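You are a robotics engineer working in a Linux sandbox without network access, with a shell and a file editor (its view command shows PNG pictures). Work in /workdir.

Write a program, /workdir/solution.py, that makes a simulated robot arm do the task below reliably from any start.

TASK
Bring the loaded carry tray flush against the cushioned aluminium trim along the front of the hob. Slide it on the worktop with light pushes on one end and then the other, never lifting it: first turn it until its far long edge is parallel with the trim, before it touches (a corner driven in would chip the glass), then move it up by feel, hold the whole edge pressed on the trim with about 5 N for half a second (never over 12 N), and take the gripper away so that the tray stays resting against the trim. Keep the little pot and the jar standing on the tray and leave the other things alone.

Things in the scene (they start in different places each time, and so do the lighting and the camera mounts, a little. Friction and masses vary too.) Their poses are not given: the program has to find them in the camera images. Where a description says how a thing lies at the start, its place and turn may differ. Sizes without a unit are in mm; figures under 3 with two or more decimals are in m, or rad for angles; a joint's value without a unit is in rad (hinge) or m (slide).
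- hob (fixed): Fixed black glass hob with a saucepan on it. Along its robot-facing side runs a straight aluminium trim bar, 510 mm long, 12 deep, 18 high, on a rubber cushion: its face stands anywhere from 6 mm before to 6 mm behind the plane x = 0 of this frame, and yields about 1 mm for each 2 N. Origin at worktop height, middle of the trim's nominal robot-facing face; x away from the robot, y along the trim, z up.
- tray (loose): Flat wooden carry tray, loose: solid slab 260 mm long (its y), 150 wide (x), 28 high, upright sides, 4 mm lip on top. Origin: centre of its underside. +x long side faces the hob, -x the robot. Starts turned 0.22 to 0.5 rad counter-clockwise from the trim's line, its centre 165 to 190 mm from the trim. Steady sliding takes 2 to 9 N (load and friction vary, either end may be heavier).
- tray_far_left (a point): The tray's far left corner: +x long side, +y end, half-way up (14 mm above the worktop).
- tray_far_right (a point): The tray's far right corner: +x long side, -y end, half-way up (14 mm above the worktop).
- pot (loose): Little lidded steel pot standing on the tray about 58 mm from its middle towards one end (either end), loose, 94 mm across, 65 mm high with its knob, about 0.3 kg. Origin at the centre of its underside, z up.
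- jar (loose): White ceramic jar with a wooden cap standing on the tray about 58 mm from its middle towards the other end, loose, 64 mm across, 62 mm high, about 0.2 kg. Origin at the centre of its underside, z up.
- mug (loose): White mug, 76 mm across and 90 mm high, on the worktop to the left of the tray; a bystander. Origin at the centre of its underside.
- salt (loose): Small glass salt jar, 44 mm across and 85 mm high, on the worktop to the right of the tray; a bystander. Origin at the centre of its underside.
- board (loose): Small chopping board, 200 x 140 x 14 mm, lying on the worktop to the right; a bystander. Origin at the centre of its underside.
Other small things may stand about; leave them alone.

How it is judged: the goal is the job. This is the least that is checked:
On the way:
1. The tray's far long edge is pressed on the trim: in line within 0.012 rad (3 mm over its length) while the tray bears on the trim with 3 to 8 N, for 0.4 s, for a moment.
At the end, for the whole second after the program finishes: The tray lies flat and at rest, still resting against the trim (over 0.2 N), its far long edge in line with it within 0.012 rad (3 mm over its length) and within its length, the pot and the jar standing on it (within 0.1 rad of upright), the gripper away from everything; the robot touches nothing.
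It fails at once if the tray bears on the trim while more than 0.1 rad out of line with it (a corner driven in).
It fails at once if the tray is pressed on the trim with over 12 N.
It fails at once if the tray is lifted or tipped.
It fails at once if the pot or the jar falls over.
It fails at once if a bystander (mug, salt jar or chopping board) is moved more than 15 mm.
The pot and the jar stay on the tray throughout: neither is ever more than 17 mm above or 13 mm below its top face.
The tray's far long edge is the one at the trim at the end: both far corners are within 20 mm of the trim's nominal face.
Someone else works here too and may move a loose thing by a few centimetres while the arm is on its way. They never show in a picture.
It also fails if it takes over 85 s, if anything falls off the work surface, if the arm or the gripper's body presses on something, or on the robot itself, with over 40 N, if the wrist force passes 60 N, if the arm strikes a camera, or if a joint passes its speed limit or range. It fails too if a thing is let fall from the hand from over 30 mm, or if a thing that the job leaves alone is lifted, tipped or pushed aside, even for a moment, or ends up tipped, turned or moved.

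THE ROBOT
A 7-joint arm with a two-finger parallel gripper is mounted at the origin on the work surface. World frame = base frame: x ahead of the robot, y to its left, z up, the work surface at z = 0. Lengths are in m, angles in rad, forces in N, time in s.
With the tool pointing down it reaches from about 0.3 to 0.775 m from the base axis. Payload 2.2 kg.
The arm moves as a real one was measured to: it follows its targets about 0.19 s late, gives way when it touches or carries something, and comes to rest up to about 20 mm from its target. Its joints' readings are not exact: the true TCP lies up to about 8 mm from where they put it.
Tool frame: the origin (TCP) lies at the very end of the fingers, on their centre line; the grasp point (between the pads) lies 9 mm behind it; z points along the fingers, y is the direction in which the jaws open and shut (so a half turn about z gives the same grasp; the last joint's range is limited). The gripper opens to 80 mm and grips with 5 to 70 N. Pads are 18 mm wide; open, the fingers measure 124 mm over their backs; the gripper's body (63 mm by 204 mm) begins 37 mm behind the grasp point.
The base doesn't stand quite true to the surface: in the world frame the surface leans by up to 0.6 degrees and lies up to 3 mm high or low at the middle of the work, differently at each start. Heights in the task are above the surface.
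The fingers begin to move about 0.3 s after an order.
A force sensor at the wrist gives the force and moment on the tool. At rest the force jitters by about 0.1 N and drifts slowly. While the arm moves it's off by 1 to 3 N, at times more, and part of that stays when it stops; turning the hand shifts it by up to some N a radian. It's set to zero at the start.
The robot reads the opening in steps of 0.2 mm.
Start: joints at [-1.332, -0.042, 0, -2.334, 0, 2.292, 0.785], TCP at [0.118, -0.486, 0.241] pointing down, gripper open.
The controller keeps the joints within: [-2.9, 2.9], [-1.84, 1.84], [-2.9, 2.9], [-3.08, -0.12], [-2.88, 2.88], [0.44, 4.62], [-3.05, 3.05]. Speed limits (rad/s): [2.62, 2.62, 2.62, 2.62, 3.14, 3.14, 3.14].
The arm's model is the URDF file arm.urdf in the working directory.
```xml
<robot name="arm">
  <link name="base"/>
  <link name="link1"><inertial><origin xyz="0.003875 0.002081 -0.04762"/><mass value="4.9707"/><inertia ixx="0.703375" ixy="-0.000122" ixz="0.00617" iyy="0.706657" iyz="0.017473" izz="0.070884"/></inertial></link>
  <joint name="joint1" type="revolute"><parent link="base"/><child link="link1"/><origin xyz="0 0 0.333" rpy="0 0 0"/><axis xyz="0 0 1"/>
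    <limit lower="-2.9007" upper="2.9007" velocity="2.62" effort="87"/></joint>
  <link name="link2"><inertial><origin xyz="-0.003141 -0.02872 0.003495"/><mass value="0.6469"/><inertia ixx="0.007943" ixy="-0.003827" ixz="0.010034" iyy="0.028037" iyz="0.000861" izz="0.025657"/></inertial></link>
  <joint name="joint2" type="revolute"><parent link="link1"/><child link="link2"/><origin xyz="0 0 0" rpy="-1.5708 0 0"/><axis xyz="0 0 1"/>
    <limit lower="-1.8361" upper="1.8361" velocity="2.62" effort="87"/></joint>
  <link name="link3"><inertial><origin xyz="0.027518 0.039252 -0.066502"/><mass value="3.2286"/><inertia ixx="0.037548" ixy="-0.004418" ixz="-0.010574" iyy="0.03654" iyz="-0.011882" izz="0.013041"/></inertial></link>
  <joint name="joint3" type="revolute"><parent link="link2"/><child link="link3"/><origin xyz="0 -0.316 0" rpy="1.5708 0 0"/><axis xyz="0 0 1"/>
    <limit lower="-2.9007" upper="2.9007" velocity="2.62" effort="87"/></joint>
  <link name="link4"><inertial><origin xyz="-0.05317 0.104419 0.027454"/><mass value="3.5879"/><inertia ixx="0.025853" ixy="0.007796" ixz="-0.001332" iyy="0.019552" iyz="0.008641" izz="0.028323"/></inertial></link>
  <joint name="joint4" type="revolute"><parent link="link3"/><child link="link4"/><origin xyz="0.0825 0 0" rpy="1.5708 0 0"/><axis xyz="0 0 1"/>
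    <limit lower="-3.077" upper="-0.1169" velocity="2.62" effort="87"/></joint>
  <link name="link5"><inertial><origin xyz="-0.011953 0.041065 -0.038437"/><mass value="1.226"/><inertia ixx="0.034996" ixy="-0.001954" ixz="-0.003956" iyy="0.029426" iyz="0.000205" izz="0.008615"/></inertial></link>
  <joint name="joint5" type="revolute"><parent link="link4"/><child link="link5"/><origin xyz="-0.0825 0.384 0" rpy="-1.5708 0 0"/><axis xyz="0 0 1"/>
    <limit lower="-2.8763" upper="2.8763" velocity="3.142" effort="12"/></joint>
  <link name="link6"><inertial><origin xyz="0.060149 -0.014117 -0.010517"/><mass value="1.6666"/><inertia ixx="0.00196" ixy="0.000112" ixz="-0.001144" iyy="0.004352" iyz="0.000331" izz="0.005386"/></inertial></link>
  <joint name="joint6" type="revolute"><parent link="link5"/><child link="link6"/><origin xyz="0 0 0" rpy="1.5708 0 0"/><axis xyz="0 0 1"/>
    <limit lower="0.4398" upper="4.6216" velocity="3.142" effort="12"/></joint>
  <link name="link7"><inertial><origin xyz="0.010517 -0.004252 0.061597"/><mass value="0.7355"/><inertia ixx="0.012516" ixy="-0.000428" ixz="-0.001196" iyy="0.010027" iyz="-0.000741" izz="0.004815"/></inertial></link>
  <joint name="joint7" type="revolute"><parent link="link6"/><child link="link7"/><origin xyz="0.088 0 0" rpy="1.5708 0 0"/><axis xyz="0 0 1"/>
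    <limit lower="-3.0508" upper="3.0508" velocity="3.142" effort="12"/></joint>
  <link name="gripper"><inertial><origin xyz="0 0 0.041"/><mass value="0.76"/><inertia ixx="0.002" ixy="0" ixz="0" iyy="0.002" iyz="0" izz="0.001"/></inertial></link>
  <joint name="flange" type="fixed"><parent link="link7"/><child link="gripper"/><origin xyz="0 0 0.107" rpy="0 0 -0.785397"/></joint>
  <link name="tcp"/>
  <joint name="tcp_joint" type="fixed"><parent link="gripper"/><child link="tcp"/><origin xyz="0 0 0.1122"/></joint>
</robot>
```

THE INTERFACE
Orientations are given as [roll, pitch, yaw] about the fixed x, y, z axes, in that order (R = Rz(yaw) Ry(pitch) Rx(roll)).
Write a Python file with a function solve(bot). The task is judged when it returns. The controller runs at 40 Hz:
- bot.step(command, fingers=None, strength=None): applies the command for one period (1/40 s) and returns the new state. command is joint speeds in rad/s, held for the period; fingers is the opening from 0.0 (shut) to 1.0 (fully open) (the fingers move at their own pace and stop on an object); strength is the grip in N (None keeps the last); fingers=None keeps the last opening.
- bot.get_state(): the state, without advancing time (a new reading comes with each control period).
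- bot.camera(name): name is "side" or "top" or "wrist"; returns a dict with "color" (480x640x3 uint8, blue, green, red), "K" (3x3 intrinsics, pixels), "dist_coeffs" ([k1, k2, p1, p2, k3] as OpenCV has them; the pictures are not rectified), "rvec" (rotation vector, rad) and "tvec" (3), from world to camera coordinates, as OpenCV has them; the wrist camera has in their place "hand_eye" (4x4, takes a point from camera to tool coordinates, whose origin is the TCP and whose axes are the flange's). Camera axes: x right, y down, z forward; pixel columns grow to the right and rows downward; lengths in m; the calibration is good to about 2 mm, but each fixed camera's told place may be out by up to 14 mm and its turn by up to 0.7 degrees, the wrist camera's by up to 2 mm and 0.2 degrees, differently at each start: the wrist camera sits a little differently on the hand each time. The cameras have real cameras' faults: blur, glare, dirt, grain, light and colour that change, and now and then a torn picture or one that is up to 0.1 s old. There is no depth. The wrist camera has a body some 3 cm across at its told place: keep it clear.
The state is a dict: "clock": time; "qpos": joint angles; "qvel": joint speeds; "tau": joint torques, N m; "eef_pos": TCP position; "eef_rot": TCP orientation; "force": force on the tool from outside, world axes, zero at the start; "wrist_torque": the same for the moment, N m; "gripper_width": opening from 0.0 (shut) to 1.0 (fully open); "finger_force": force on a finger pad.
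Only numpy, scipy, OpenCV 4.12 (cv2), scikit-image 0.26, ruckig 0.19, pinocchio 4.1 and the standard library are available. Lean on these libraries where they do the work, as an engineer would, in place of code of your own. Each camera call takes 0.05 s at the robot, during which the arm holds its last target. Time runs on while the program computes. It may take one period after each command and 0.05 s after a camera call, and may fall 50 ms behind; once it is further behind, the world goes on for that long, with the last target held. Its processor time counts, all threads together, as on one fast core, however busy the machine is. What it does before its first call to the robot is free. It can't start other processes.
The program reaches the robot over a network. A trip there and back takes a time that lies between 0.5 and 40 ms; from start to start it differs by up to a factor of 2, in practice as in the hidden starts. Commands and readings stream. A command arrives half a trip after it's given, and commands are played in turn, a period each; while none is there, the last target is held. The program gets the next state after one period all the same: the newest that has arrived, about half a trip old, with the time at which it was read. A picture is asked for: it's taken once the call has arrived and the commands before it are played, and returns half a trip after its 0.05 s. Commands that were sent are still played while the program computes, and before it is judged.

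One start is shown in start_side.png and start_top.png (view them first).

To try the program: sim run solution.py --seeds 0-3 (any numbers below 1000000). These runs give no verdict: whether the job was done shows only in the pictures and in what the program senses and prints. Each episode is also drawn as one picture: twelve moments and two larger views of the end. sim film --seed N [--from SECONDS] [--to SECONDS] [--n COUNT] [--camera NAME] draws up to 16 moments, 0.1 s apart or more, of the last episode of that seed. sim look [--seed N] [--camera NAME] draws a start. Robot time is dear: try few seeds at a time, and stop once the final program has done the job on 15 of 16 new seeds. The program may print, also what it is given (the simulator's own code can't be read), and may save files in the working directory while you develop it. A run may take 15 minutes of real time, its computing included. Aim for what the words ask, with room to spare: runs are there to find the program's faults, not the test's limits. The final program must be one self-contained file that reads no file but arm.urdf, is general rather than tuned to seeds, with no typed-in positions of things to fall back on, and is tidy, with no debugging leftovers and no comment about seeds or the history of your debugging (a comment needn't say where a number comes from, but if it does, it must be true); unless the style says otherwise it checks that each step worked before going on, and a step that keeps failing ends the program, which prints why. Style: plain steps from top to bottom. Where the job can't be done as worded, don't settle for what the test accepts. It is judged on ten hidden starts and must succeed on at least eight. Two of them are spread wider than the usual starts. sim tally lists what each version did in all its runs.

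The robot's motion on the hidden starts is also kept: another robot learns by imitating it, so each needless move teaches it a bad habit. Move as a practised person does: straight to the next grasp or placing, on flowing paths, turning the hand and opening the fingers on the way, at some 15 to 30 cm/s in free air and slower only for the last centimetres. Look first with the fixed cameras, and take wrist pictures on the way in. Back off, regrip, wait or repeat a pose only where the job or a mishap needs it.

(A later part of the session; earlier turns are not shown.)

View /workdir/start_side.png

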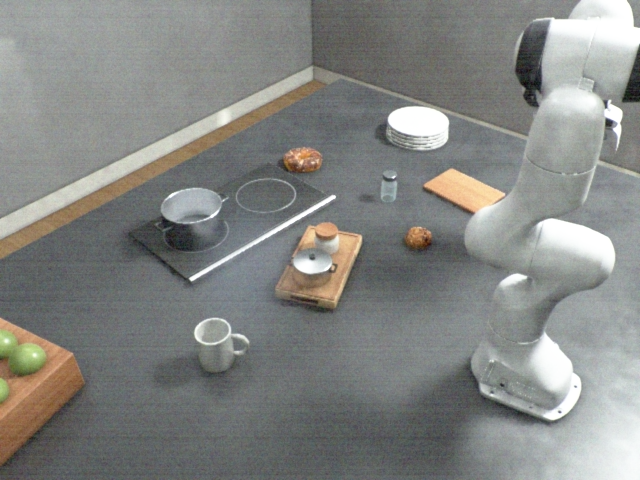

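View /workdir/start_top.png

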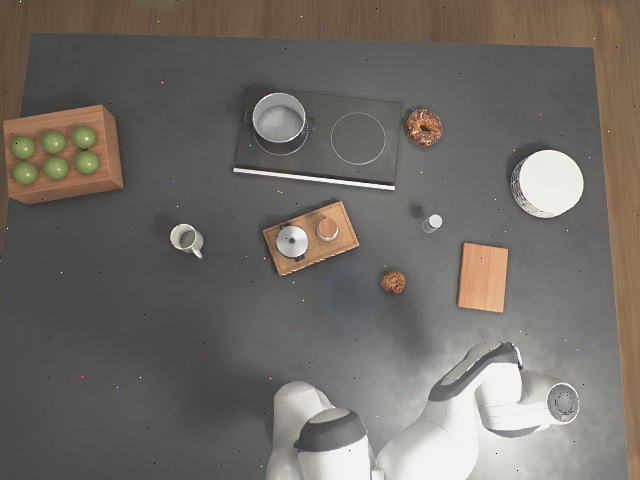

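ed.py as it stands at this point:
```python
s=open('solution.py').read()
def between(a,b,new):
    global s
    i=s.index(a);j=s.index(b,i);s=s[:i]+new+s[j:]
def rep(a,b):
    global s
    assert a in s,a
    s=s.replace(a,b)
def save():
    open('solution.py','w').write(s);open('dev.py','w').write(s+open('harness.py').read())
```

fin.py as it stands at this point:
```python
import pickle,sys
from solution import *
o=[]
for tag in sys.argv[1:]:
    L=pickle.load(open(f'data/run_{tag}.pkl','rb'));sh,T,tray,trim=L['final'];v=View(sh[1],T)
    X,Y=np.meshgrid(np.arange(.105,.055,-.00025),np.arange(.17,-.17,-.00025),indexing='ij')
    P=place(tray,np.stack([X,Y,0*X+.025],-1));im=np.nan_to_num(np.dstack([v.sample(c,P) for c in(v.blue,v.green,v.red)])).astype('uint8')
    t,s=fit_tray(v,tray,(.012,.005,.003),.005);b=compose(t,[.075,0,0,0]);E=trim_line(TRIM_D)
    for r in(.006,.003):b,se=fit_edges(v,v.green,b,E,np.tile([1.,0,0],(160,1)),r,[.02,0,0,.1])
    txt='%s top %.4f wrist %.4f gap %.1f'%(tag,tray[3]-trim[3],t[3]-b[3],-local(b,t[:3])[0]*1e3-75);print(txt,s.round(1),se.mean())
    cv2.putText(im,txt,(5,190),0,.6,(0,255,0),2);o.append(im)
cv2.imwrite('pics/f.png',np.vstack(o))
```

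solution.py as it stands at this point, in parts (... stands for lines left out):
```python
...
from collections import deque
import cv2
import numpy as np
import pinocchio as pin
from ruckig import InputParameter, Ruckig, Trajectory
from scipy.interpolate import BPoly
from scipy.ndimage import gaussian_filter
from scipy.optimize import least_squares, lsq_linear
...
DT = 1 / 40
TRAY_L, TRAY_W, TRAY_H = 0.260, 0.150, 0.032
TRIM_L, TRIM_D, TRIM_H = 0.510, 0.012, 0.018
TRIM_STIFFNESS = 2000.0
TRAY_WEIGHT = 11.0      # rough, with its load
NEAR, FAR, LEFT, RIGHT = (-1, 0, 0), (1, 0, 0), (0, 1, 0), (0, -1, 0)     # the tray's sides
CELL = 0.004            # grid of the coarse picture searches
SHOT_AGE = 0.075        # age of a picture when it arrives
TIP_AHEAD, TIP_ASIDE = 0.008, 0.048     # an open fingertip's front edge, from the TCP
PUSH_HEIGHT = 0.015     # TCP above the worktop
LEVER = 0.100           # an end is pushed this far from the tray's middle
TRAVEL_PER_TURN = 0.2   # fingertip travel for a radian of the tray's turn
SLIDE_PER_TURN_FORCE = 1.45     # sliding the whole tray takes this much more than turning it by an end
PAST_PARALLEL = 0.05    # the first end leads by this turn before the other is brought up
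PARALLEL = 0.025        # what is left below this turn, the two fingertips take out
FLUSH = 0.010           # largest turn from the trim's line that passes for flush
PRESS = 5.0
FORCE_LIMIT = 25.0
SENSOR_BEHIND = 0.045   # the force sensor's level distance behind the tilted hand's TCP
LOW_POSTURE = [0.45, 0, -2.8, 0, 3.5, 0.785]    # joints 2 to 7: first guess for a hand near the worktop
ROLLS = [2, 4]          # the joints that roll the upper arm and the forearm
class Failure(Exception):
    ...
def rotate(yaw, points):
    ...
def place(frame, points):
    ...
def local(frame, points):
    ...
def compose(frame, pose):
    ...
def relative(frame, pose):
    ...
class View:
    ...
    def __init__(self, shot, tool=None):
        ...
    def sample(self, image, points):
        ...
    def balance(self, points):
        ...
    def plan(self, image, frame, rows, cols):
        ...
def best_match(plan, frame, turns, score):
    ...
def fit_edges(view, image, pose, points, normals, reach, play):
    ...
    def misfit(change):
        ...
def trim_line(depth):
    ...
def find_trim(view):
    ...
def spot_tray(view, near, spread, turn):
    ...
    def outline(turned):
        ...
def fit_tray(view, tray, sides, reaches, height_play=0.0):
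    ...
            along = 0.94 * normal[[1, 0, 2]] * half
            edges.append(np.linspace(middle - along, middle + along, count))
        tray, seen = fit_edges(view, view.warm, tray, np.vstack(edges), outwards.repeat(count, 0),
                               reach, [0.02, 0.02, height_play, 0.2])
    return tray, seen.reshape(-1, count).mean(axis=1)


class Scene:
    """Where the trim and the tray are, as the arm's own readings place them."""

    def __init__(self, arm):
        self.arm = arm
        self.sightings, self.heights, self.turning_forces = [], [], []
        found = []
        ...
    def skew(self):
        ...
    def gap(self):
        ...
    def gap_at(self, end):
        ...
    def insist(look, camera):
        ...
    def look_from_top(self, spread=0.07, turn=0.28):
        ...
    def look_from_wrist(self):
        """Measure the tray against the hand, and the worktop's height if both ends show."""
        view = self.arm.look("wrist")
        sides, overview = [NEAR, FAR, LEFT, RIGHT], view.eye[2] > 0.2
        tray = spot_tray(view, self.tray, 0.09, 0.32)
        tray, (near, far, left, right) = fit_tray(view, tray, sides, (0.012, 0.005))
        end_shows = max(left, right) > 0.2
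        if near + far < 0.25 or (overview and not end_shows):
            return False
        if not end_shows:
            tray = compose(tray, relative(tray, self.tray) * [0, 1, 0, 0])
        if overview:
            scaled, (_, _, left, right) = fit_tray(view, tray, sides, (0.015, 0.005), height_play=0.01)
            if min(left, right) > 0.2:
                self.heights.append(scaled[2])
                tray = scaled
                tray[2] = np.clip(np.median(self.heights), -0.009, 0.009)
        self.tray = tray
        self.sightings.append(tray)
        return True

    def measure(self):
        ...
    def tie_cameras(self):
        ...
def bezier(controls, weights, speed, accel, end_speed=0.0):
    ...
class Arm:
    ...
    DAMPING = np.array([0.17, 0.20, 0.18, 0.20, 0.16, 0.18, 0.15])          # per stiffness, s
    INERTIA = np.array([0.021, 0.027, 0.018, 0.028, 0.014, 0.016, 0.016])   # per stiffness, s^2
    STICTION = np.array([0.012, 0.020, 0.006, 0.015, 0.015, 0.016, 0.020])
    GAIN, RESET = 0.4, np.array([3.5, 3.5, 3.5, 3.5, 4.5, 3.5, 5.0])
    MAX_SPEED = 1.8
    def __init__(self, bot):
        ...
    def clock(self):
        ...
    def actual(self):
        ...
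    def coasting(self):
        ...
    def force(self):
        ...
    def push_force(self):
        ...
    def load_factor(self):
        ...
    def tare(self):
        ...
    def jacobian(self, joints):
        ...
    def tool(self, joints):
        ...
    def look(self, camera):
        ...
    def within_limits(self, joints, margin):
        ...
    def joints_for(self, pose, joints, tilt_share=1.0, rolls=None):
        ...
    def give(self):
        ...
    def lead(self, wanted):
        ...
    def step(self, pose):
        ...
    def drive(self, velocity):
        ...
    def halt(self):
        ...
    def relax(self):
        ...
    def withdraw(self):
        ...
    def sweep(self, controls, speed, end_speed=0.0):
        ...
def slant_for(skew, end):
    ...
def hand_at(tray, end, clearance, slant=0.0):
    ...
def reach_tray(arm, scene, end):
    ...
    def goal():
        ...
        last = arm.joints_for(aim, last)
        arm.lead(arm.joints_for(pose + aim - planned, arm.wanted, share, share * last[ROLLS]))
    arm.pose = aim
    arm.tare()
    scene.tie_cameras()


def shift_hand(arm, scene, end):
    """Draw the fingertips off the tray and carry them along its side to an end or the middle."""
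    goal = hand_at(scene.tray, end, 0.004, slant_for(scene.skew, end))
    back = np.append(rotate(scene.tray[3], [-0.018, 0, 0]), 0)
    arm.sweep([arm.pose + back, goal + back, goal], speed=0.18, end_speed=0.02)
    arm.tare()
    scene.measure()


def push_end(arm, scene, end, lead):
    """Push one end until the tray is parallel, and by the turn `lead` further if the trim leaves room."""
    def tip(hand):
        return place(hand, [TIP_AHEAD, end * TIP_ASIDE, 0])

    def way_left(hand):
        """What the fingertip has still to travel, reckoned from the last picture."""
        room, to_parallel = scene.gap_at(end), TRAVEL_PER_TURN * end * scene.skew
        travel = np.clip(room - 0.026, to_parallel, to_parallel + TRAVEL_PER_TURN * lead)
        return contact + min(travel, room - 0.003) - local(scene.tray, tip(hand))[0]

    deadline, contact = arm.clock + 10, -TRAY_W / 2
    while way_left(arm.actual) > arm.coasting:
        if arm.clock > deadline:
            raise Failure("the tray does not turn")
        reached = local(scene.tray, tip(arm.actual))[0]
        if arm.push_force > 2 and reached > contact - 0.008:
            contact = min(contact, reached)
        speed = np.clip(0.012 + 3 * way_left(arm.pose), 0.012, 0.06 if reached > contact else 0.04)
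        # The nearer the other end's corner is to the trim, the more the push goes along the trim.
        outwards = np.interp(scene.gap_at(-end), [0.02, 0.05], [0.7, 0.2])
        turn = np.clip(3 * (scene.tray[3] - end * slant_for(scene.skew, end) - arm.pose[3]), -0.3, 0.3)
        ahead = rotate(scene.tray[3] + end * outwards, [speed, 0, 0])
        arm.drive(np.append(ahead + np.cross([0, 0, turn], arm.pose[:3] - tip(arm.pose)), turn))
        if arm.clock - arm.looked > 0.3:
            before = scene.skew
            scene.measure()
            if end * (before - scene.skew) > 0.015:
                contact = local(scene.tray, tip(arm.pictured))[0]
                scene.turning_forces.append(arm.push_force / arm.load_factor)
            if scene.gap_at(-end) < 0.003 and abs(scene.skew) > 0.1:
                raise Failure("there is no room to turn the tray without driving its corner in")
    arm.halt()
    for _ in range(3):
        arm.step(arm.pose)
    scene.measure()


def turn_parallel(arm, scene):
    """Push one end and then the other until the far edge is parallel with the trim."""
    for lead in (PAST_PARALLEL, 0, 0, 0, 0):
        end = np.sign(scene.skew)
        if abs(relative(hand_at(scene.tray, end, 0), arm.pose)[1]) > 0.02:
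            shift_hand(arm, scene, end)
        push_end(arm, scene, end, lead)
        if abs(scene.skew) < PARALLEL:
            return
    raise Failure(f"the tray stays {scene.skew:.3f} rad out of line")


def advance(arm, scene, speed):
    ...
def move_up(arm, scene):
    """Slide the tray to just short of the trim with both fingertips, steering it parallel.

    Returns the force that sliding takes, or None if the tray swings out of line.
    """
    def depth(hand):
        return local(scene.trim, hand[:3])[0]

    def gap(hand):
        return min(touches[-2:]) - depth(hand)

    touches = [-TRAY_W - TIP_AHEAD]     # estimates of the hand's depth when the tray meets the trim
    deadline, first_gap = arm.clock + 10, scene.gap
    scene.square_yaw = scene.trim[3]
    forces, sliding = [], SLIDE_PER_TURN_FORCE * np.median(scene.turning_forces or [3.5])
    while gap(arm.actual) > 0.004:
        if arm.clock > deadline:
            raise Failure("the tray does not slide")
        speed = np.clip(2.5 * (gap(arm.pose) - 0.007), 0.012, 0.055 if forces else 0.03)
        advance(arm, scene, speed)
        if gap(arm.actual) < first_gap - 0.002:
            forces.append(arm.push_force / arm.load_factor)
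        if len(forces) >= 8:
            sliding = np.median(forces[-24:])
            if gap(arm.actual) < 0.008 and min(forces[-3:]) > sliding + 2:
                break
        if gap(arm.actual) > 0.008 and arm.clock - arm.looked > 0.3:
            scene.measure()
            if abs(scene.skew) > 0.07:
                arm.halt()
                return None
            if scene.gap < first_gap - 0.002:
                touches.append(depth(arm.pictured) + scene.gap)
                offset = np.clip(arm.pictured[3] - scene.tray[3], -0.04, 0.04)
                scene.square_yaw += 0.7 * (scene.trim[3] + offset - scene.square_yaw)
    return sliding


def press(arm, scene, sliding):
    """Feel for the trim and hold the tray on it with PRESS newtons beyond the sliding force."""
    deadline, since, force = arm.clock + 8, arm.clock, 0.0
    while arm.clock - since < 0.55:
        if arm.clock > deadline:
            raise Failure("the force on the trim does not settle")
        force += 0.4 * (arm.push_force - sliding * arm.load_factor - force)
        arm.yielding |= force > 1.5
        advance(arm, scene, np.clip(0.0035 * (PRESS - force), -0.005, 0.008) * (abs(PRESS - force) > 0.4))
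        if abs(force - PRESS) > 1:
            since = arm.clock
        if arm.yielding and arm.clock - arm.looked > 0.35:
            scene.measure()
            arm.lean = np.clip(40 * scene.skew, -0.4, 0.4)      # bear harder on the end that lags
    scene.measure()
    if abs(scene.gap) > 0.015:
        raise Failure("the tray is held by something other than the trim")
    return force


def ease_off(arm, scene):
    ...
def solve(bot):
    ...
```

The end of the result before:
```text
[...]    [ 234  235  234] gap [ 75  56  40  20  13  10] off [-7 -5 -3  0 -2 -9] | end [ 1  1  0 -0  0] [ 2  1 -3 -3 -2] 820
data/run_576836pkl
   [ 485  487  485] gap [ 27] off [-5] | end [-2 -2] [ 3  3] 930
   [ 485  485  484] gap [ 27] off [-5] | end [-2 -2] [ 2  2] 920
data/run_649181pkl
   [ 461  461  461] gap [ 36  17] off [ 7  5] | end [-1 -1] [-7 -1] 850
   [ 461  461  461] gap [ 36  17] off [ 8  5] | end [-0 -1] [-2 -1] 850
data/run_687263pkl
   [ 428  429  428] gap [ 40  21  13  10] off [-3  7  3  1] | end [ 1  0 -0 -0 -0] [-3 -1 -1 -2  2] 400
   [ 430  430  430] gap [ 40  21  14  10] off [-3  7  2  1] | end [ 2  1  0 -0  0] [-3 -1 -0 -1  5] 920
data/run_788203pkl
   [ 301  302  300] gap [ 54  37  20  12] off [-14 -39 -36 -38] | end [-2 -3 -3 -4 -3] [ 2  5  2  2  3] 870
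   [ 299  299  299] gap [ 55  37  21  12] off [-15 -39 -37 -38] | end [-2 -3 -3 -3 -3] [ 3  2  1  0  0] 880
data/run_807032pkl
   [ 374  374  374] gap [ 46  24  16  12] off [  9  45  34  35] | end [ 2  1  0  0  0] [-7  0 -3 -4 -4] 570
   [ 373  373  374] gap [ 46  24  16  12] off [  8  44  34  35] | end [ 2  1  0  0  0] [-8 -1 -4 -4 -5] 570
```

```bash
cd /workdir; cat > t8.py <<'E'
import pickle,glob
from solution import *
np.set_printoptions(precision=0,suppress=True,linewidth=220,floatmode='fixed',sign=' ')
def shear(v,tray):
    y=np.linspace(-.12,.12,80)[:,None];x=np.linspace(-.006,.006,41)[None];best=[]
    turns=np.arange(-.04,.0401,.002)
    for t in turns:
        p=v.sample(v.red,place(tray,np.stack(np.broadcast_arrays(-.075+x-t*(y-.05),y,.028),-1)));p=p[np.isfinite(p).all(1)]
        best.append((np.diff(p.mean(0))**2).sum())
    return turns[np.argmax(best)]
for f in sorted(glob.glob('data/run_*')):
    L=pickle.load(open(f,'rb'));y0=L['ev'][0][4][3];E=[e for e in L['ev'] if 'wrist' in e[1]]
    class B:
        def get_state(s):return L['shots'][0][2]
    A=Arm(B());o=[]
    for e in E[-5:]:
        n,c,a,b=L['shots'][e[6]];v=View(c,A.tool(b['qpos']-SHOT_AGE*b['qvel']));s=spot_tray(v,e[3],.09,.32);S=[NEAR,FAR,LEFT,RIGHT]
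        p=fit_tray(v,s,S,(.012,.005))[0];o.append([p[3],fit_tray(v,s,S,(.012,.012))[0][3],p[3]+shear(v,p)])
    M=[e for e in L['ev'] if e[7]=='move_up'][2:]
    tr=np.median([L['shots'][e[6]][3]['eef_rot'][2]-(e[4][3]-e[5][3])-L['trim_top'][3] for e in M])
    print(f[9:15],'contact %3.0f'%(tr*1e3),*((np.array(o).T-y0)*1e3))
E
python3 t8.py | tr -d .
```

```text
037945 contact  34 [ 21  28  32  29  32] [ 20  27  29  27  30] [ 23  28  30  29  32]
107001 contact  21 [ 13  18  19  20  21] [ 13  19  19  19  20] [ 13  18  19  22  23]
156304 contact  38 [ 27  31  36  34  35] [ 26  33  37  35  35] [ 27  31  34  34  35]
157349 contact  33 [ 10  29  30  29  30] [ 19  31  31  27  29] [ 22  27  30  29  30]
296298 contact  33 [ 21  29  33  32  32] [ 21  30  31  32  32] [ 19  27  29  32  32]
298533 contact  30 [ 16  23  27  27  28] [ 17  23  25  25  23] [ 14  23  27  27  30]
369734 contact  24 [ 20  21  28  28  29] [ 19  19  25  25  27] [ 20  21  30  28  29]
377332 contact  38 [ 24  25  31  30  32] [ 24  25  31  29  31] [ 24  25  31  30  32]
385076 contact  35 [ 25  31  34  36  37] [ 26  31  35  37  38] [ 23  31  34  36  37]
391922 contact  18 [ 2 10  4  3 -5] [  7   8  11  15   9] [ 12  10  20  21  19]
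426416 contact  28 [  3  18  22  22  25] [  4  19  23  22  27] [  1  16  22  22  25]
447290 contact  20 [ 12  15  19  21  22] [ 13  17  21  21  21] [ 10  15  19  21  22]
483781 contact  29 [ 18  29  30  31  33] [ 21  29  30  32  35] [ 16  29  30  31  33]
537831 contact  30 [ 20  28  31  33  30] [ 21  28  30  32  28] [ 20  28  33  33  30]
576836 contact  23 [ 16  20  22  24  21] [ 15  20  21  22  19] [ 16  20  22  26  21]
649181 contact  38 [ 35  36  44  42  43] [ 34  36  44  42  43] [ 35  36  44  42  45]
687263 contact  25 [  9  20  22  27  26] [  9  20  22  26  26] [  9  20  22  27  26]
788203 contact  39 [ 17  22   7   6   6] [ 18  20  12  14  23] [ 17  22  27  26  28]
807032 contact  32 [ 32  38  40  38  38] [ 32  39  42  41  48] [ 30  36  40  38  38]
```

```bash
cd /workdir; cat > e11.py <<'E'
from ed import *
rep("class Scene:",'''def straighten_tray(view, tray):
    """Turn the pose into line with all the stripes that the near side and its lip show from close by."""
    ahead, aside = np.meshgrid(np.linspace(-0.009, 0.009, 61), np.linspace(-0.12, 0.12, 80))
    strip = view.sample(view.red, place(tray, np.dstack([ahead - TRAY_W / 2, aside, np.full_like(ahead, TRAY_H)])))
    shown = np.isfinite(strip).all(axis=1)
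    if shown.sum() < 20:
        return tray
    pivot = np.array([-TRAY_W / 2, aside[shown].mean(), 0, 0])

    def sharpness(turn):
        profiles = [np.interp(ahead[0, 10:-10] - turn * (y - pivot[1]), ahead[0], row)
                    for y, row in zip(aside[shown, 0], strip[shown])]
        return np.sum(np.diff(np.mean(profiles, axis=0)) ** 2)

    turn = max(np.linspace(-0.04, 0.04, 33), key=sharpness)
    return compose(compose(tray, pivot + [0, 0, 0, turn]), -pivot)


class Scene:''')
rep("        self.tray = tray\n        self.sightings","        else:\n            tray = straighten_tray(view, tray)\n        self.tray = tray\n        self.sightings")
rep("""                offset = np.clip(arm.pictured[3] - scene.tray[3], -0.04, 0.04)
                scene.square_yaw += 0.7 * (scene.trim[3] + offset - scene.square_yaw)
""","""                offsets.append(np.clip(arm.pictured[3] - scene.tray[3], -0.05, 0.05))
                scene.square_yaw = scene.trim[3] + np.median(offsets[-3:])
""")
rep("    deadline, first_gap =","    offsets = [0.0]                     # and of its turn from the tray that it pushes\n    deadline, first_gap =")
rep("if gap(arm.actual) > 0.008 and arm","if gap(arm.actual) > 0.010 and arm")
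rep("arm.lean = np.clip(40 * scene.skew, -0.4, 0.4)      # bear harder on the end that lags","# Bear harder on an end that clearly lags.\n            arm.lean = np.sign(scene.skew) * np.interp(abs(scene.skew), [0.004, 0.014], [0, 0.35])")
rep("                contact = local(scene.tray, tip(arm.pictured))[0]\n","                contact = np.clip(local(scene.tray, tip(arm.pictured))[0], -TRAY_W / 2 - 0.01, -TRAY_W / 2 + 0.01)\n")
rep("    while way_left(arm.actual) > arm.coasting:","    while way_left(arm.actual) > arm.coasting and at_end(arm, scene, end):")
rep("        if abs(relative(hand_at(scene.tray, end, 0), arm.pose)[1]) > 0.02:","        if not at_end(arm, scene, end):")
rep("def shift_hand",'''def at_end(arm, scene, end):
    """Whether the hand is placed along the tray's side to push this end."""
    return abs(relative(hand_at(scene.tray, end, 0), arm.pose)[1]) < 0.022


def shift_hand''')
between("        # The nearer the other","        turn = np.clip(3",'''        # The push goes more along the trim if the other corner is near it, or if that leads
        # away from the things standing at the sides.
        outwards = max(np.interp(scene.gap_at(-end), [0.02, 0.055], [0.7, 0.05]),
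                       np.interp(end * scene.tray[1], [-0.12, 0, 0.12], [0.55, 0.2, 0.1]))
''')
save()
E
python3 e11.py; sed -i 's/fit_tray(v,tray,(/fit_tray(v,tray,[NEAR,FAR,LEFT,RIGHT],(/' fin.py; cat solution.py | sed -n '1,50p;185,700p'
```

```bash
cd /workdir; sed -i 's/CHECK=True/CHECK=False/' harness.py; cat solution.py harness.py > dev.py; cp dev.py dev2.py; cat >> dev2.py <<'E'
_init=Scene.__init__
def _i(self,arm):
    _init(self,arm);self.tray=self.tray+([.04,.03,0,.12] if self.tray[1]<0.05 else [-.03,-.04,0,-.12])
Scene.__init__=_i
E
sim run dev2.py --seeds 9,18 | grep -v drawn
```

```text
"""Slide the loaded tray flush against the hob's trim.

The left fingertip turns the tray by its left end, the right fingertip squares it by its right
end, and both together move it up and press it on the trim. The top camera measures the tray
against the trim, the wrist camera ties both to the hand, and the wrist force ends the push.

A pose is (x, y, z, yaw) of a level frame.
"""
from collections import deque

import cv2
import numpy as np
import pinocchio as pin
from ruckig import InputParameter, Ruckig, Trajectory
from scipy.interpolate import BPoly
from scipy.ndimage import gaussian_filter
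from scipy.optimize import least_squares, lsq_linear

cv2.setNumThreads(1)

DT = 1 / 40
TRAY_L, TRAY_W, TRAY_H = 0.260, 0.150, 0.032
TRIM_L, TRIM_D, TRIM_H = 0.510, 0.012, 0.018
TRIM_STIFFNESS = 2000.0
TRAY_WEIGHT = 11.0      # rough, with its load
NEAR, FAR, LEFT, RIGHT = (-1, 0, 0), (1, 0, 0), (0, 1, 0), (0, -1, 0)     # the tray's sides
CELL = 0.004            # grid of the coarse picture searches
SHOT_AGE = 0.075        # age of a picture when it arrives

TIP_AHEAD, TIP_ASIDE = 0.008, 0.048     # an open fingertip's front edge, from the TCP
PUSH_HEIGHT = 0.015     # TCP above the worktop
LEVER = 0.100           # an end is pushed this far from the tray's middle
TRAVEL_PER_TURN = 0.2   # fingertip travel for a radian of the tray's turn
SLIDE_PER_TURN_FORCE = 1.45     # sliding the whole tray takes this much more than turning it by an end
PAST_PARALLEL = 0.05    # the first end leads by this turn before the other is brought up
PARALLEL = 0.025        # what is left below this turn, the two fingertips take out
FLUSH = 0.010           # largest turn from the trim's line that passes for flush
PRESS = 5.0
FORCE_LIMIT = 25.0
SENSOR_BEHIND = 0.045   # the force sensor's level distance behind the tilted hand's TCP

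LOW_POSTURE = [0.45, 0, -2.8, 0, 3.5, 0.785]    # joints 2 to 7: first guess for a hand near the worktop
ROLLS = [2, 4]          # the joints that roll the upper arm and the forearm


class Failure(Exception):
    """A step did not work."""


# ---------------------------------------------------------------- geometry
    def outline(turned):
        total = 0
        for axis, edge in enumerate([(size[1], 1), (1, size[0])]):
            rise = np.clip(cv2.patchNaNs(np.roll(turned, -1, axis) - np.roll(turned, 1, axis)), -30, 30)
            rise = cv2.boxFilter(rise, -1, edge, normalize=False)
            total = total + np.roll(rise, size[axis] // 2, axis) - np.roll(rise, -(size[axis] // 2), axis)
        return total * likely

    return best_match(plan, frame, np.arange(-turn, turn, 0.035), outline) - [0, 0, TRAY_H, 0]


def fit_tray(view, tray, sides, reaches, height_play=0.0):
    """Fit some sides of the tray's silhouette. Returns its pose and the share seen of each side."""
    outwards = np.array(sides, float)
    half = np.array([TRAY_W, TRAY_L, 0]) / 2
    count = 60
    for reach in reaches:
        edges = []
        for normal in outwards:
            side_shows = (local(tray, view.eye) - normal * half) @ normal > 0
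            middle = normal * half + [0, 0, 0 if side_shows else TRAY_H]
            along = 0.94 * normal[[1, 0, 2]] * half
            edges.append(np.linspace(middle - along, middle + along, count))
        tray, seen = fit_edges(view, view.warm, tray, np.vstack(edges), outwards.repeat(count, 0),
                               reach, [0.02, 0.02, height_play, 0.2])
    return tray, seen.reshape(-1, count).mean(axis=1)


def straighten_tray(view, tray):
    """Turn the pose into line with all the stripes that the near side and its lip show from close by."""
    ahead, aside = np.meshgrid(np.linspace(-0.009, 0.009, 61), np.linspace(-0.12, 0.12, 80))
    strip = view.sample(view.red, place(tray, np.dstack([ahead - TRAY_W / 2, aside, np.full_like(ahead, TRAY_H)])))
    shown = np.isfinite(strip).all(axis=1)
    if shown.sum() < 20:
        return tray
    pivot = np.array([-TRAY_W / 2, aside[shown].mean(), 0, 0])

    def sharpness(turn):
        profiles = [np.interp(ahead[0, 10:-10] - turn * (y - pivot[1]), ahead[0], row)
                    for y, row in zip(aside[shown, 0], strip[shown])]
        return np.sum(np.diff(np.mean(profiles, axis=0)) ** 2)

    turn = max(np.linspace(-0.04, 0.04, 33), key=sharpness)
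    return compose(compose(tray, pivot + [0, 0, 0, turn]), -pivot)


class Scene:
    """Where the trim and the tray are, as the arm's own readings place them."""

    def __init__(self, arm):
        self.arm = arm
        self.sightings, self.heights, self.turning_forces = [], [], []
        found = []
        for _ in range(8):
            trim = find_trim(arm.look("top"))
            if trim is not None:
                found.append(trim)
            if len(found) == 3:
                break
        else:
            raise Failure("the top camera does not show the trim")
        self.trim = self.trim_from_top = np.median(found, axis=0)
        self.square_yaw = self.trim[3]      # the hand's yaw at which both fingertips hold the tray parallel
        self.tray = compose(self.trim, [-0.18, 0, 0, 0.35])
        self.insist(lambda: self.look_from_top(spread=0.16, turn=0.6), "top")

    @property
    def skew(self):
        """The tray's turn from the trim's line."""
        return self.tray[3] - self.trim[3]

    @property
    def gap(self):
        """From the middle of the tray's far edge to the trim."""
        return self.gap_at(0)

    def gap_at(self, end):
        """From the tray's far left (+1) or right (-1) corner to the trim."""
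        return -local(self.trim, place(self.tray, [TRAY_W / 2, end * TRAY_L / 2, 0]))[0]

    @staticmethod
    def insist(look, camera):
        if not any(look() for _ in range(6)):
            raise Failure(f"the {camera} camera does not show the tray")

    def look_from_top(self, spread=0.07, turn=0.28):
        """Measure the tray against the trim, by the sides that the hand does not hide. Returns whether it was seen."""
        view = self.arm.look("top")
        view.balance(place(self.trim_from_top, trim_line(TRIM_D / 2))[None])
        expected = compose(self.trim_from_top, relative(self.trim, self.tray))
        tray = spot_tray(view, expected, spread, turn)
        tray, (far, left, right) = fit_tray(view, tray, [FAR, LEFT, RIGHT], (0.012, 0.009))
        if far < 0.35 or left + right < 0.5:
            return False
        self.tray = compose(self.trim, relative(self.trim_from_top, tray))
        return True

    def look_from_wrist(self):
        """Measure the tray against the hand, and the worktop's height if both ends show."""
        view = self.arm.look("wrist")
        sides, overview = [NEAR, FAR, LEFT, RIGHT], view.eye[2] > 0.2
        tray = spot_tray(view, self.tray, 0.09, 0.32)
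        tray, (near, far, left, right) = fit_tray(view, tray, sides, (0.012, 0.005))
        end_shows = max(left, right) > 0.2
        if near + far < 0.25 or (overview and not end_shows):
            return False
        if not end_shows:
            tray = compose(tray, relative(tray, self.tray) * [0, 1, 0, 0])
        if overview:
            scaled, (_, _, left, right) = fit_tray(view, tray, sides, (0.015, 0.005), height_play=0.01)
            if min(left, right) > 0.2:
                self.heights.append(scaled[2])
                tray = scaled
                tray[2] = np.clip(np.median(self.heights), -0.009, 0.009)
        else:
            tray = straighten_tray(view, tray)
        self.tray = tray
        self.sightings.append(tray)
        return True

    def measure(self):
        self.insist(self.look_from_top, "top")

    def tie_cameras(self):
        """With the hand at rest by the tray, place the trim from a picture of each camera."""
        self.insist(self.look_from_wrist, "wrist")
        tray = np.median(self.sightings[-3:], axis=0)
        if np.any(abs(tray - self.tray) > [0.01, 0.012, 0.02, 0.04]):     # it has just been moved
            tray = self.tray
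        self.insist(lambda: self.look_from_top(spread=0.1), "top")
        self.trim, self.tray = compose(tray, relative(self.tray, self.trim)), tray


# ---------------------------------------------------------------- moving

def bezier(controls, weights, speed, accel, end_speed=0.0):
    """Points, a period apart, along a Bezier curve; `weights` turns its coordinates into metres."""
    points = BPoly(np.array(controls)[:, None], [0, 1])(np.linspace(0, 1, 300))
    along = np.append(0, np.linalg.norm(np.diff(points, axis=0) * weights, axis=1).cumsum())
    move, timing = InputParameter(1), Trajectory(1)
    move.target_position, move.target_velocity = [along[-1]], [end_speed]
    move.max_velocity, move.max_acceleration, move.max_jerk = [speed], [accel], [5 * accel]
    Ruckig(1).calculate(move, timing)
    covered = [timing.at_time(t)[0][0] for t in np.arange(DT, timing.duration + DT, DT)]
    return np.column_stack([np.interp(covered, along, column) for column in points.T])


class Arm:
    """Leads the open hand, making up for the joints' friction and give."""

    DAMPING = np.array([0.17, 0.20, 0.18, 0.20, 0.16, 0.18, 0.15])          # per stiffness, s
    INERTIA = np.array([0.021, 0.027, 0.018, 0.028, 0.014, 0.016, 0.016])   # per stiffness, s^2
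    STICTION = np.array([0.012, 0.020, 0.006, 0.015, 0.015, 0.016, 0.020])
    GAIN, RESET = 0.4, np.array([3.5, 3.5, 3.5, 3.5, 4.5, 3.5, 5.0])
    MAX_SPEED = 1.8

    def __init__(self, bot):
        self.model = pin.buildModelFromUrdf("arm.urdf")
        self.data, self.tcp = self.model.createData(), self.model.getFrameId("tcp")
        self.bot, self.state = bot, bot.get_state()
        self.pose, self.velocity = self.actual, np.zeros(4)
        self.wanted = self.expected = self.target = np.array(self.state["qpos"])
        self.rate, self.heading, self.correction = np.zeros((3, 7))
        self.stepped = self.looked = self.clock
        self.yielding, self.lean, self.guarded = False, 0.0, True
        self.force_zero, self.recent_forces = np.zeros(3), deque(maxlen=14)
        self.pictured = self.pose

    @property
    def clock(self):
        return self.state["clock"]

    @property
    def actual(self):
        return np.append(self.state["eef_pos"], self.state["eef_rot"][2])

    @property
    def coasting(self):
        """How far the hand would run on if halted now."""
        return 0.12 * np.linalg.norm(self.jacobian(self.wanted)[:2] @ self.state["qvel"])

    @property
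    def force(self):
        """The force on the hand: ahead, to the left and up."""
        return rotate(-self.pose[3], self.state["force"] - self.force_zero)

    @property
    def push_force(self):
        """The level force that the fingertips put out forwards."""
        return -self.force[0]

    @property
    def load_factor(self):
        """How much the fingertips' downward rub adds to the tray's weight, and so to its friction."""
        return 1 + np.clip(self.force[2] / TRAY_WEIGHT, -0.3, 0.6)

    def tare(self):
        """Zero the force on the last stretch of a move through free air."""
        self.force_zero = np.median(self.recent_forces, axis=0)

    def jacobian(self, joints):
        return pin.computeFrameJacobian(self.model, self.data, joints, self.tcp, pin.LOCAL_WORLD_ALIGNED)

    def tool(self, joints):
        pin.framesForwardKinematics(self.model, self.data, joints)
        return self.data.oMf[self.tcp].homogeneous

    def look(self, camera):
        """Take a picture, and note where the hand was at that moment."""
        shot = self.bot.camera(camera)
        self.state = self.bot.get_state()
        self.looked = self.clock
        tool = self.tool(self.state["qpos"] - SHOT_AGE * self.state["qvel"])
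        self.pictured = np.append(tool[:3, 3], np.arctan2(tool[1, 0], tool[0, 0]))
        return View(shot, tool if camera == "wrist" else None)

    def within_limits(self, joints, margin):
        return np.clip(joints, self.model.lowerPositionLimit + margin, self.model.upperPositionLimit - margin)

    def joints_for(self, pose, joints, tilt_share=1.0, rolls=None):
        """Inverse kinematics from nearby joints.

        The fingers point forwards a little, as the reach allows, to keep the gripper's body off the pot.
        The fingertips are level unless `rolls` prescribes joints 3 and 5, which high above
        the worktop avoids the singularity of the upright upper arm.
        """
        tilt = tilt_share * np.interp(np.hypot(*pose[:2]), [0.31, 0.43], [0.2, 0.38])
        level = rolls is None
        weights = np.array([1, 1, 1, 0.05 * level, 0.03, 0.3])
        holds = np.full(7, 1e-3)
        holds[ROLLS] = 1e-3 if level else 1
        for _ in range(40):
            tool = self.tool(joints)
            angles = pin.rpy.matrixToRpy(tool[:3, :3] @ np.diag([1.0, -1, -1]))
            error = np.append(pose[:3] - tool[:3, 3], [0, -tilt, pose[3]] - angles)
            jacobian = self.jacobian(joints)
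            jacobian[3:] = pin.rpy.computeRpyJacobianInverse(angles, pin.WORLD) @ jacobian[3:]
            pull = np.zeros(7)
            pull[ROLLS] = 0 if level else rolls - joints[ROLLS]
            room = [self.within_limits(joints + stride, 0.025) - joints for stride in (-0.2, 0.2)]
            change = lsq_linear(np.vstack([weights[:, None] * jacobian, np.diag(holds)]),
                                np.append(weights * error, pull), room, method="bvls").x
            joints = joints + change
            if abs(change).max() < 1e-3:
                break
        return joints

    def give(self):
        """The joint offset that keeps pushing fingertips from rubbing the tray up or down.

        A yielding hand also turns until the fingertips' forces differ only by the moment `lean`.
        """
        if self.actual[2] > TRAY_H or self.push_force < 1.5:
            return np.zeros(7)
        _, aside, up = self.force
        moment = self.state["wrist_torque"][2] - SENSOR_BEHIND * aside
        twist = [0, 0, np.clip(0.0012 * (up - 1), -0.006, 0.004), 0, 0, 0.03 * (moment - self.lean) * self.yielding]
        return np.linalg.lstsq(self.jacobian(self.wanted), twist, rcond=None)[0]

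    def lead(self, wanted):
        """Lead the joints to nearby angles in one period."""
        tick = min(self.clock - self.stepped, 0.3) / 5
        for _ in range(5):
            self.rate = self.rate + tick * (self.wanted - self.expected - self.DAMPING * self.rate) / self.INERTIA
            self.expected = self.expected + tick * self.rate
        error = self.expected - self.state["qpos"]
        self.heading = np.clip(self.heading + np.clip((wanted - self.wanted) / 0.003, -0.25, 0.25), -1, 1)
        give = self.give()
        drift = give if self.yielding else give + error
        self.correction = np.clip(self.correction + self.RESET * DT * drift, -0.09, 0.09)
        target = wanted + self.STICTION * self.heading + self.GAIN * error + give + self.correction
        speeds = np.clip((self.within_limits(target, 0.015) - self.target) / DT, -self.MAX_SPEED, self.MAX_SPEED)
        self.wanted, self.target, self.stepped = wanted, self.target + speeds * DT, self.clock
        self.state = self.bot.step(speeds)
        self.recent_forces.append(self.state["force"])
        if self.guarded and np.linalg.norm(self.state["force"]) > FORCE_LIMIT:
            raise Failure("the hand is blocked")

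    def step(self, pose):
        """Lead the hand to a nearby pose in one period."""
        self.velocity, self.pose = (pose - self.pose) / DT, pose
        self.lead(self.joints_for(pose, self.wanted))

    def drive(self, velocity):
        """One period of easing into a velocity."""
        self.step(self.pose + (self.velocity + 0.3 * (velocity - self.velocity)) * DT)

    def halt(self):
        """Stop where the hand is, dropping the way by which it trails."""
        trail = relative(self.pose, self.actual)[0] + self.coasting
        self.pose, self.velocity = compose(self.pose, [trail, 0, 0, 0]), np.zeros(4)
        self.wanted = self.expected = self.joints_for(self.pose, self.wanted)
        self.rate = np.zeros(7)

    def relax(self):
        """Take the force off the fingertips over about a second, until they come free.

        Only the elbow folds, which draws them back and slightly down. If the shoulder turned too,
        they would drag the tray's edge up.
        """
        self.yielding, self.lean = True, 0.0
        deadline, start = self.clock + 2.5, self.actual
        while self.clock < deadline and relative(start, self.actual)[0] > (-0.004 if self.push_force > 1 else -0.002):
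            if self.heading[3] > -1:
                self.heading[3] -= 0.07 * DT / self.STICTION[3]
            else:
                self.correction[3] -= 0.05 * DT
            self.lead(self.wanted)

    def withdraw(self):
        """Fold elbow and shoulder together, which takes the hand back and up without turning it."""
        start, self.guarded = self.wanted, False
        fold = min(0.3, start[3] - self.model.lowerPositionLimit[3] - 0.02)
        for shoulder, elbow in bezier(fold * np.array([[0, 0], [0.22, 0.4], [1, 1]]), 0.22, 0.2, 0.35):
            self.lead(start - [0, shoulder, 0, elbow, 0, 0, 0])

    def sweep(self, controls, speed, end_speed=0.0):
        """Lead the hand along a Bezier curve from its present pose."""
        for pose in bezier([self.pose, *controls], [1, 1, 1, 0.05], speed, 0.35, end_speed):
            self.step(pose)


def slant_for(skew, end):
    """How far the hand is turned from the tray's side, so that only one fingertip touches."""
    return min(0.13 + 0.3 * end * skew, 0.07 + end * skew)


def hand_at(tray, end, clearance, slant=0.0):
    """The hand's pose behind the tray's left end (+1), right end (-1) or middle (0).

    At an end the outer fingertip does the pushing and `slant` holds the other one back.
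    """
    tip = compose(tray, [-TRAY_W / 2 - clearance, end * LEVER, PUSH_HEIGHT, -end * slant])
    return compose(tip, [-TIP_AHEAD, -end * TIP_ASIDE, 0, 0])


# ---------------------------------------------------------------- the steps

def reach_tray(arm, scene, end):
    """Swing round and down behind one end, following the tray in the wrist pictures."""
    def goal():
        return hand_at(scene.tray, end, 0.018, slant_for(scene.skew, end))

    planned = aim = eased = goal()
    last = arm.joints_for(aim, np.append(np.arctan2(aim[1], aim[0]), LOW_POSTURE))
    above = compose(planned, [0.09, 0, 0.26, 0])
    swing = (arm.pose + above) / 2 * [1.5, 1.5, 1, 1]
    behind = compose(planned, [-0.035, 0, 0.14, 0])
    controls = np.column_stack([[arm.pose, swing, above, behind, planned], [0, 0.3, 0.8, 1, 1]])
    for point in bezier(controls, [1, 1, 1, 0.05, 0], speed=0.3, accel=0.35):
        pose, share = point[:4], point[4]
        near = np.hypot(*(pose - planned)[:2]) < 0.14 and pose[2] > planned[2] + 0.005
        if near and arm.clock - arm.looked > 0.21:
            scene.look_from_wrist()
        eased = eased + 0.25 * (goal() - eased)
        aim = aim + 0.25 * (eased - aim)
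        last = arm.joints_for(aim, last)
        arm.lead(arm.joints_for(pose + aim - planned, arm.wanted, share, share * last[ROLLS]))
    arm.pose = aim
    arm.tare()
    scene.tie_cameras()


def at_end(arm, scene, end):
    """Whether the hand is placed along the tray's side to push this end."""
    return abs(relative(hand_at(scene.tray, end, 0), arm.pose)[1]) < 0.022


def shift_hand(arm, scene, end):
    """Draw the fingertips off the tray and carry them along its side to an end or the middle."""
    goal = hand_at(scene.tray, end, 0.004, slant_for(scene.skew, end))
    back = np.append(rotate(scene.tray[3], [-0.018, 0, 0]), 0)
    arm.sweep([arm.pose + back, goal + back, goal], speed=0.18, end_speed=0.02)
    arm.tare()
    scene.measure()


def push_end(arm, scene, end, lead):
    """Push one end until the tray is parallel, and by the turn `lead` further if the trim leaves room."""
    def tip(hand):
        return place(hand, [TIP_AHEAD, end * TIP_ASIDE, 0])

    def way_left(hand):
        """What the fingertip has still to travel, reckoned from the last picture."""
        room, to_parallel = scene.gap_at(end), TRAVEL_PER_TURN * end * scene.skew
        travel = np.clip(room - 0.026, to_parallel, to_parallel + TRAVEL_PER_TURN * lead)
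        return contact + min(travel, room - 0.003) - local(scene.tray, tip(hand))[0]

    deadline, contact = arm.clock + 10, -TRAY_W / 2
    while way_left(arm.actual) > arm.coasting and at_end(arm, scene, end):
        if arm.clock > deadline:
            raise Failure("the tray does not turn")
        reached = local(scene.tray, tip(arm.actual))[0]
        if arm.push_force > 2 and reached > contact - 0.008:
            contact = min(contact, reached)
        speed = np.clip(0.012 + 3 * way_left(arm.pose), 0.012, 0.06 if reached > contact else 0.04)
        # The push goes more along the trim if the other corner is near it, or if that leads
        # away from the things standing at the sides.
        outwards = max(np.interp(scene.gap_at(-end), [0.02, 0.055], [0.7, 0.05]),
                       np.interp(end * scene.tray[1], [-0.12, 0, 0.12], [0.55, 0.2, 0.1]))
        turn = np.clip(3 * (scene.tray[3] - end * slant_for(scene.skew, end) - arm.pose[3]), -0.3, 0.3)
        ahead = rotate(scene.tray[3] + end * outwards, [speed, 0, 0])
        arm.drive(np.append(ahead + np.cross([0, 0, turn], arm.pose[:3] - tip(arm.pose)), turn))
        if arm.clock - arm.looked > 0.3:
            before = scene.skew
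            scene.measure()
            if end * (before - scene.skew) > 0.015:
                contact = np.clip(local(scene.tray, tip(arm.pictured))[0], -TRAY_W / 2 - 0.01, -TRAY_W / 2 + 0.01)
                scene.turning_forces.append(arm.push_force / arm.load_factor)
            if scene.gap_at(-end) < 0.003 and abs(scene.skew) > 0.1:
                raise Failure("there is no room to turn the tray without driving its corner in")
    arm.halt()
    for _ in range(3):
        arm.step(arm.pose)
    scene.measure()


def turn_parallel(arm, scene):
    """Push one end and then the other until the far edge is parallel with the trim."""
    for lead in (PAST_PARALLEL, 0, 0, 0, 0):
        end = np.sign(scene.skew)
        if not at_end(arm, scene, end):
            shift_hand(arm, scene, end)
        push_end(arm, scene, end, lead)
        if abs(scene.skew) < PARALLEL:
            return
    raise Failure(f"the tray stays {scene.skew:.3f} rad out of line")


def advance(arm, scene, speed):
    """One period of pushing towards the trim, steering the tray parallel until the trim takes that over."""
    turn = 0 if arm.yielding else 2.5 * (2 * scene.square_yaw - arm.pose[3] - arm.actual[3])
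    arm.drive(np.append(rotate(scene.trim[3], [speed, 0, 0]), turn))


def move_up(arm, scene):
    """Slide the tray to just short of the trim with both fingertips, steering it parallel.

    Returns the force that sliding takes, or None if the tray swings out of line.
    """
    def depth(hand):
        return local(scene.trim, hand[:3])[0]

    def gap(hand):
        return min(touches[-2:]) - depth(hand)

    touches = [-TRAY_W - TIP_AHEAD]     # estimates of the hand's depth when the tray meets the trim
    offsets = [0.0]                     # and of its turn from the tray that it pushes
    deadline, first_gap = arm.clock + 10, scene.gap
    scene.square_yaw = scene.trim[3]
    forces, sliding = [], SLIDE_PER_TURN_FORCE * np.median(scene.turning_forces or [3.5])
    while gap(arm.actual) > 0.004:
        if arm.clock > deadline:
            raise Failure("the tray does not slide")
        speed = np.clip(2.5 * (gap(arm.pose) - 0.007), 0.012, 0.055 if forces else 0.03)
        advance(arm, scene, speed)
        if gap(arm.actual) < first_gap - 0.002:
            forces.append(arm.push_force / arm.load_factor)
        if len(forces) >= 8:
            sliding = np.median(forces[-24:])
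            if gap(arm.actual) < 0.008 and min(forces[-3:]) > sliding + 2:
                break
        if gap(arm.actual) > 0.010 and arm.clock - arm.looked > 0.3:
            scene.measure()
            if abs(scene.skew) > 0.07:
                arm.halt()
                return None
            if scene.gap < first_gap - 0.002:
                touches.append(depth(arm.pictured) + scene.gap)
                offsets.append(np.clip(arm.pictured[3] - scene.tray[3], -0.05, 0.05))
                scene.square_yaw = scene.trim[3] + np.median(offsets[-3:])
    return sliding


def press(arm, scene, sliding):
    """Feel for the trim and hold the tray on it with PRESS newtons beyond the sliding force."""
    deadline, since, force = arm.clock + 8, arm.clock, 0.0
    while arm.clock - since < 0.55:
        if arm.clock > deadline:
            raise Failure("the force on the trim does not settle")
        force += 0.4 * (arm.push_force - sliding * arm.load_factor - force)
        arm.yielding |= force > 1.5
        advance(arm, scene, np.clip(0.0035 * (PRESS - force), -0.005, 0.008) * (abs(PRESS - force) > 0.4))
        if abs(force - PRESS) > 1:
            since = arm.clock
        if arm.yielding and arm.clock - arm.looked > 0.35:
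            scene.measure()
            # Bear harder on an end that clearly lags.
            arm.lean = np.sign(scene.skew) * np.interp(abs(scene.skew), [0.004, 0.014], [0, 0.35])
    scene.measure()
    if abs(scene.gap) > 0.015:
        raise Failure("the tray is held by something other than the trim")
    return force


def ease_off(arm, scene):
    """Let the force go slowly, so that the cushion does not throw the tray back.

    Returns whether the tray is left flush on the trim.
    """
    pressed_gap = scene.gap
    arm.relax()
    for _ in range(2):
        scene.measure()
        if abs(scene.skew) < FLUSH and scene.gap - pressed_gap < PRESS / TRIM_STIFFNESS:
            return True
    return False


def solve(bot):
    arm = Arm(bot)
    try:
        scene = Scene(arm)
        reach_tray(arm, scene, np.sign(scene.skew))
    except Failure as failure:
        print(f"Stopped: {failure}.")
```

```text
seed 9: ran (16.42 s, 0.06 s of it while the program computed)
  peaks (forces smoothed over 0.04 s; joint_speed as a share of its limit): {'wrist_N': 13.01, 'joint_speed': 0.35}
  printed:
     4.27 reach_tray [1.] skew 0.2253 gap 97.4  [1.7] [-0.0029 -0.0112  0.      0.0319] [ 0.48  -0.107  0.002  0.308]
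     5.67 push_end   [1.   0.05] skew 0.1189 gap 91.1 
     6.40 push_end   [1. 0.] skew 0.0097 gap 83.2 
     7.56 shift_hand [0] skew -0.0228 gap 81.3 
    10.59 move_up    [] skew 0.0006 gap 14.9 5.79
    12.45 press      [5.79] skew -0.0024 gap -1.6 5.17
    13.79 ease_off   [] skew -0.0016 gap -1.7 1.0
    Done: pressed with 5.2 N; the tray rests 0.002 rad from the trim's line.
    tag 483781 start [-0.17   0.034  0.     0.226]
    Fz -1.9 (push_end) .. 4.0  z min 10.8, max in contact 17.9
    moved [-0.  0.  2. -1.]
    F at mm 16:6.2/1.2 12:6.5/1.1 9:6.3/1.3 7:6.2/0.9 5:6.4/1.1 4:6.8/1.6 3:7.7/1.9 2:8.9/2.2 1:10.7/3.0 end 12.2/2.4
    withdraw: maxF [1.8 0.7] zmin 13.7 xmax -2.1
seed 18: ran (19.56 s)
  peaks (forces smoothed over 0.04 s; joint_speed as a share of its limit): {'wrist_N': 13.86, 'joint_speed': 0.35}
  printed:
     4.53 reach_tray [1.] skew 0.3561 gap 112.4  [1.4 3.2] [0.0027 0.0056 0.     0.0277] [0.477 0.119 0.002 0.296]
     7.31 push_end   [1.   0.05] skew -0.0449 gap 69.2 
     8.68 shift_hand [-1.] skew -0.0587 gap 67.6 
     9.85 push_end   [-1.  0.] skew -0.0046 gap 63.6 
    10.99 shift_hand [0] skew 0.0090 gap 62.5 
    13.89 move_up    [] skew -0.0113 gap 12.9 6.11
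    15.58 press      [6.11] skew -0.0054 gap 1.6 4.94
    16.98 ease_off   [] skew -0.0037 gap 1.9 1.0
    Done: pressed with 4.9 N; the tray rests 0.004 rad from the trim's line.
    tag 157349 start [-0.182  0.011  0.     0.356]
    Fz -2.4 (move_up) .. 6.9  z min 11.2, max in contact 18.8
    moved [-1. -0.  2.  0.]
    F at mm 16:6.8/1.6 12:6.9/1.7 9:7.3/2.1 7:7.1/1.8 5:7.2/2.0 4:8.4/3.2 3:9.0/3.3 2:9.2/1.9 1:11.0/2.3 end 11.4/1.0
    withdraw: maxF [1.6 1.2] zmin 12.5 xmax -2.2
2 run
```

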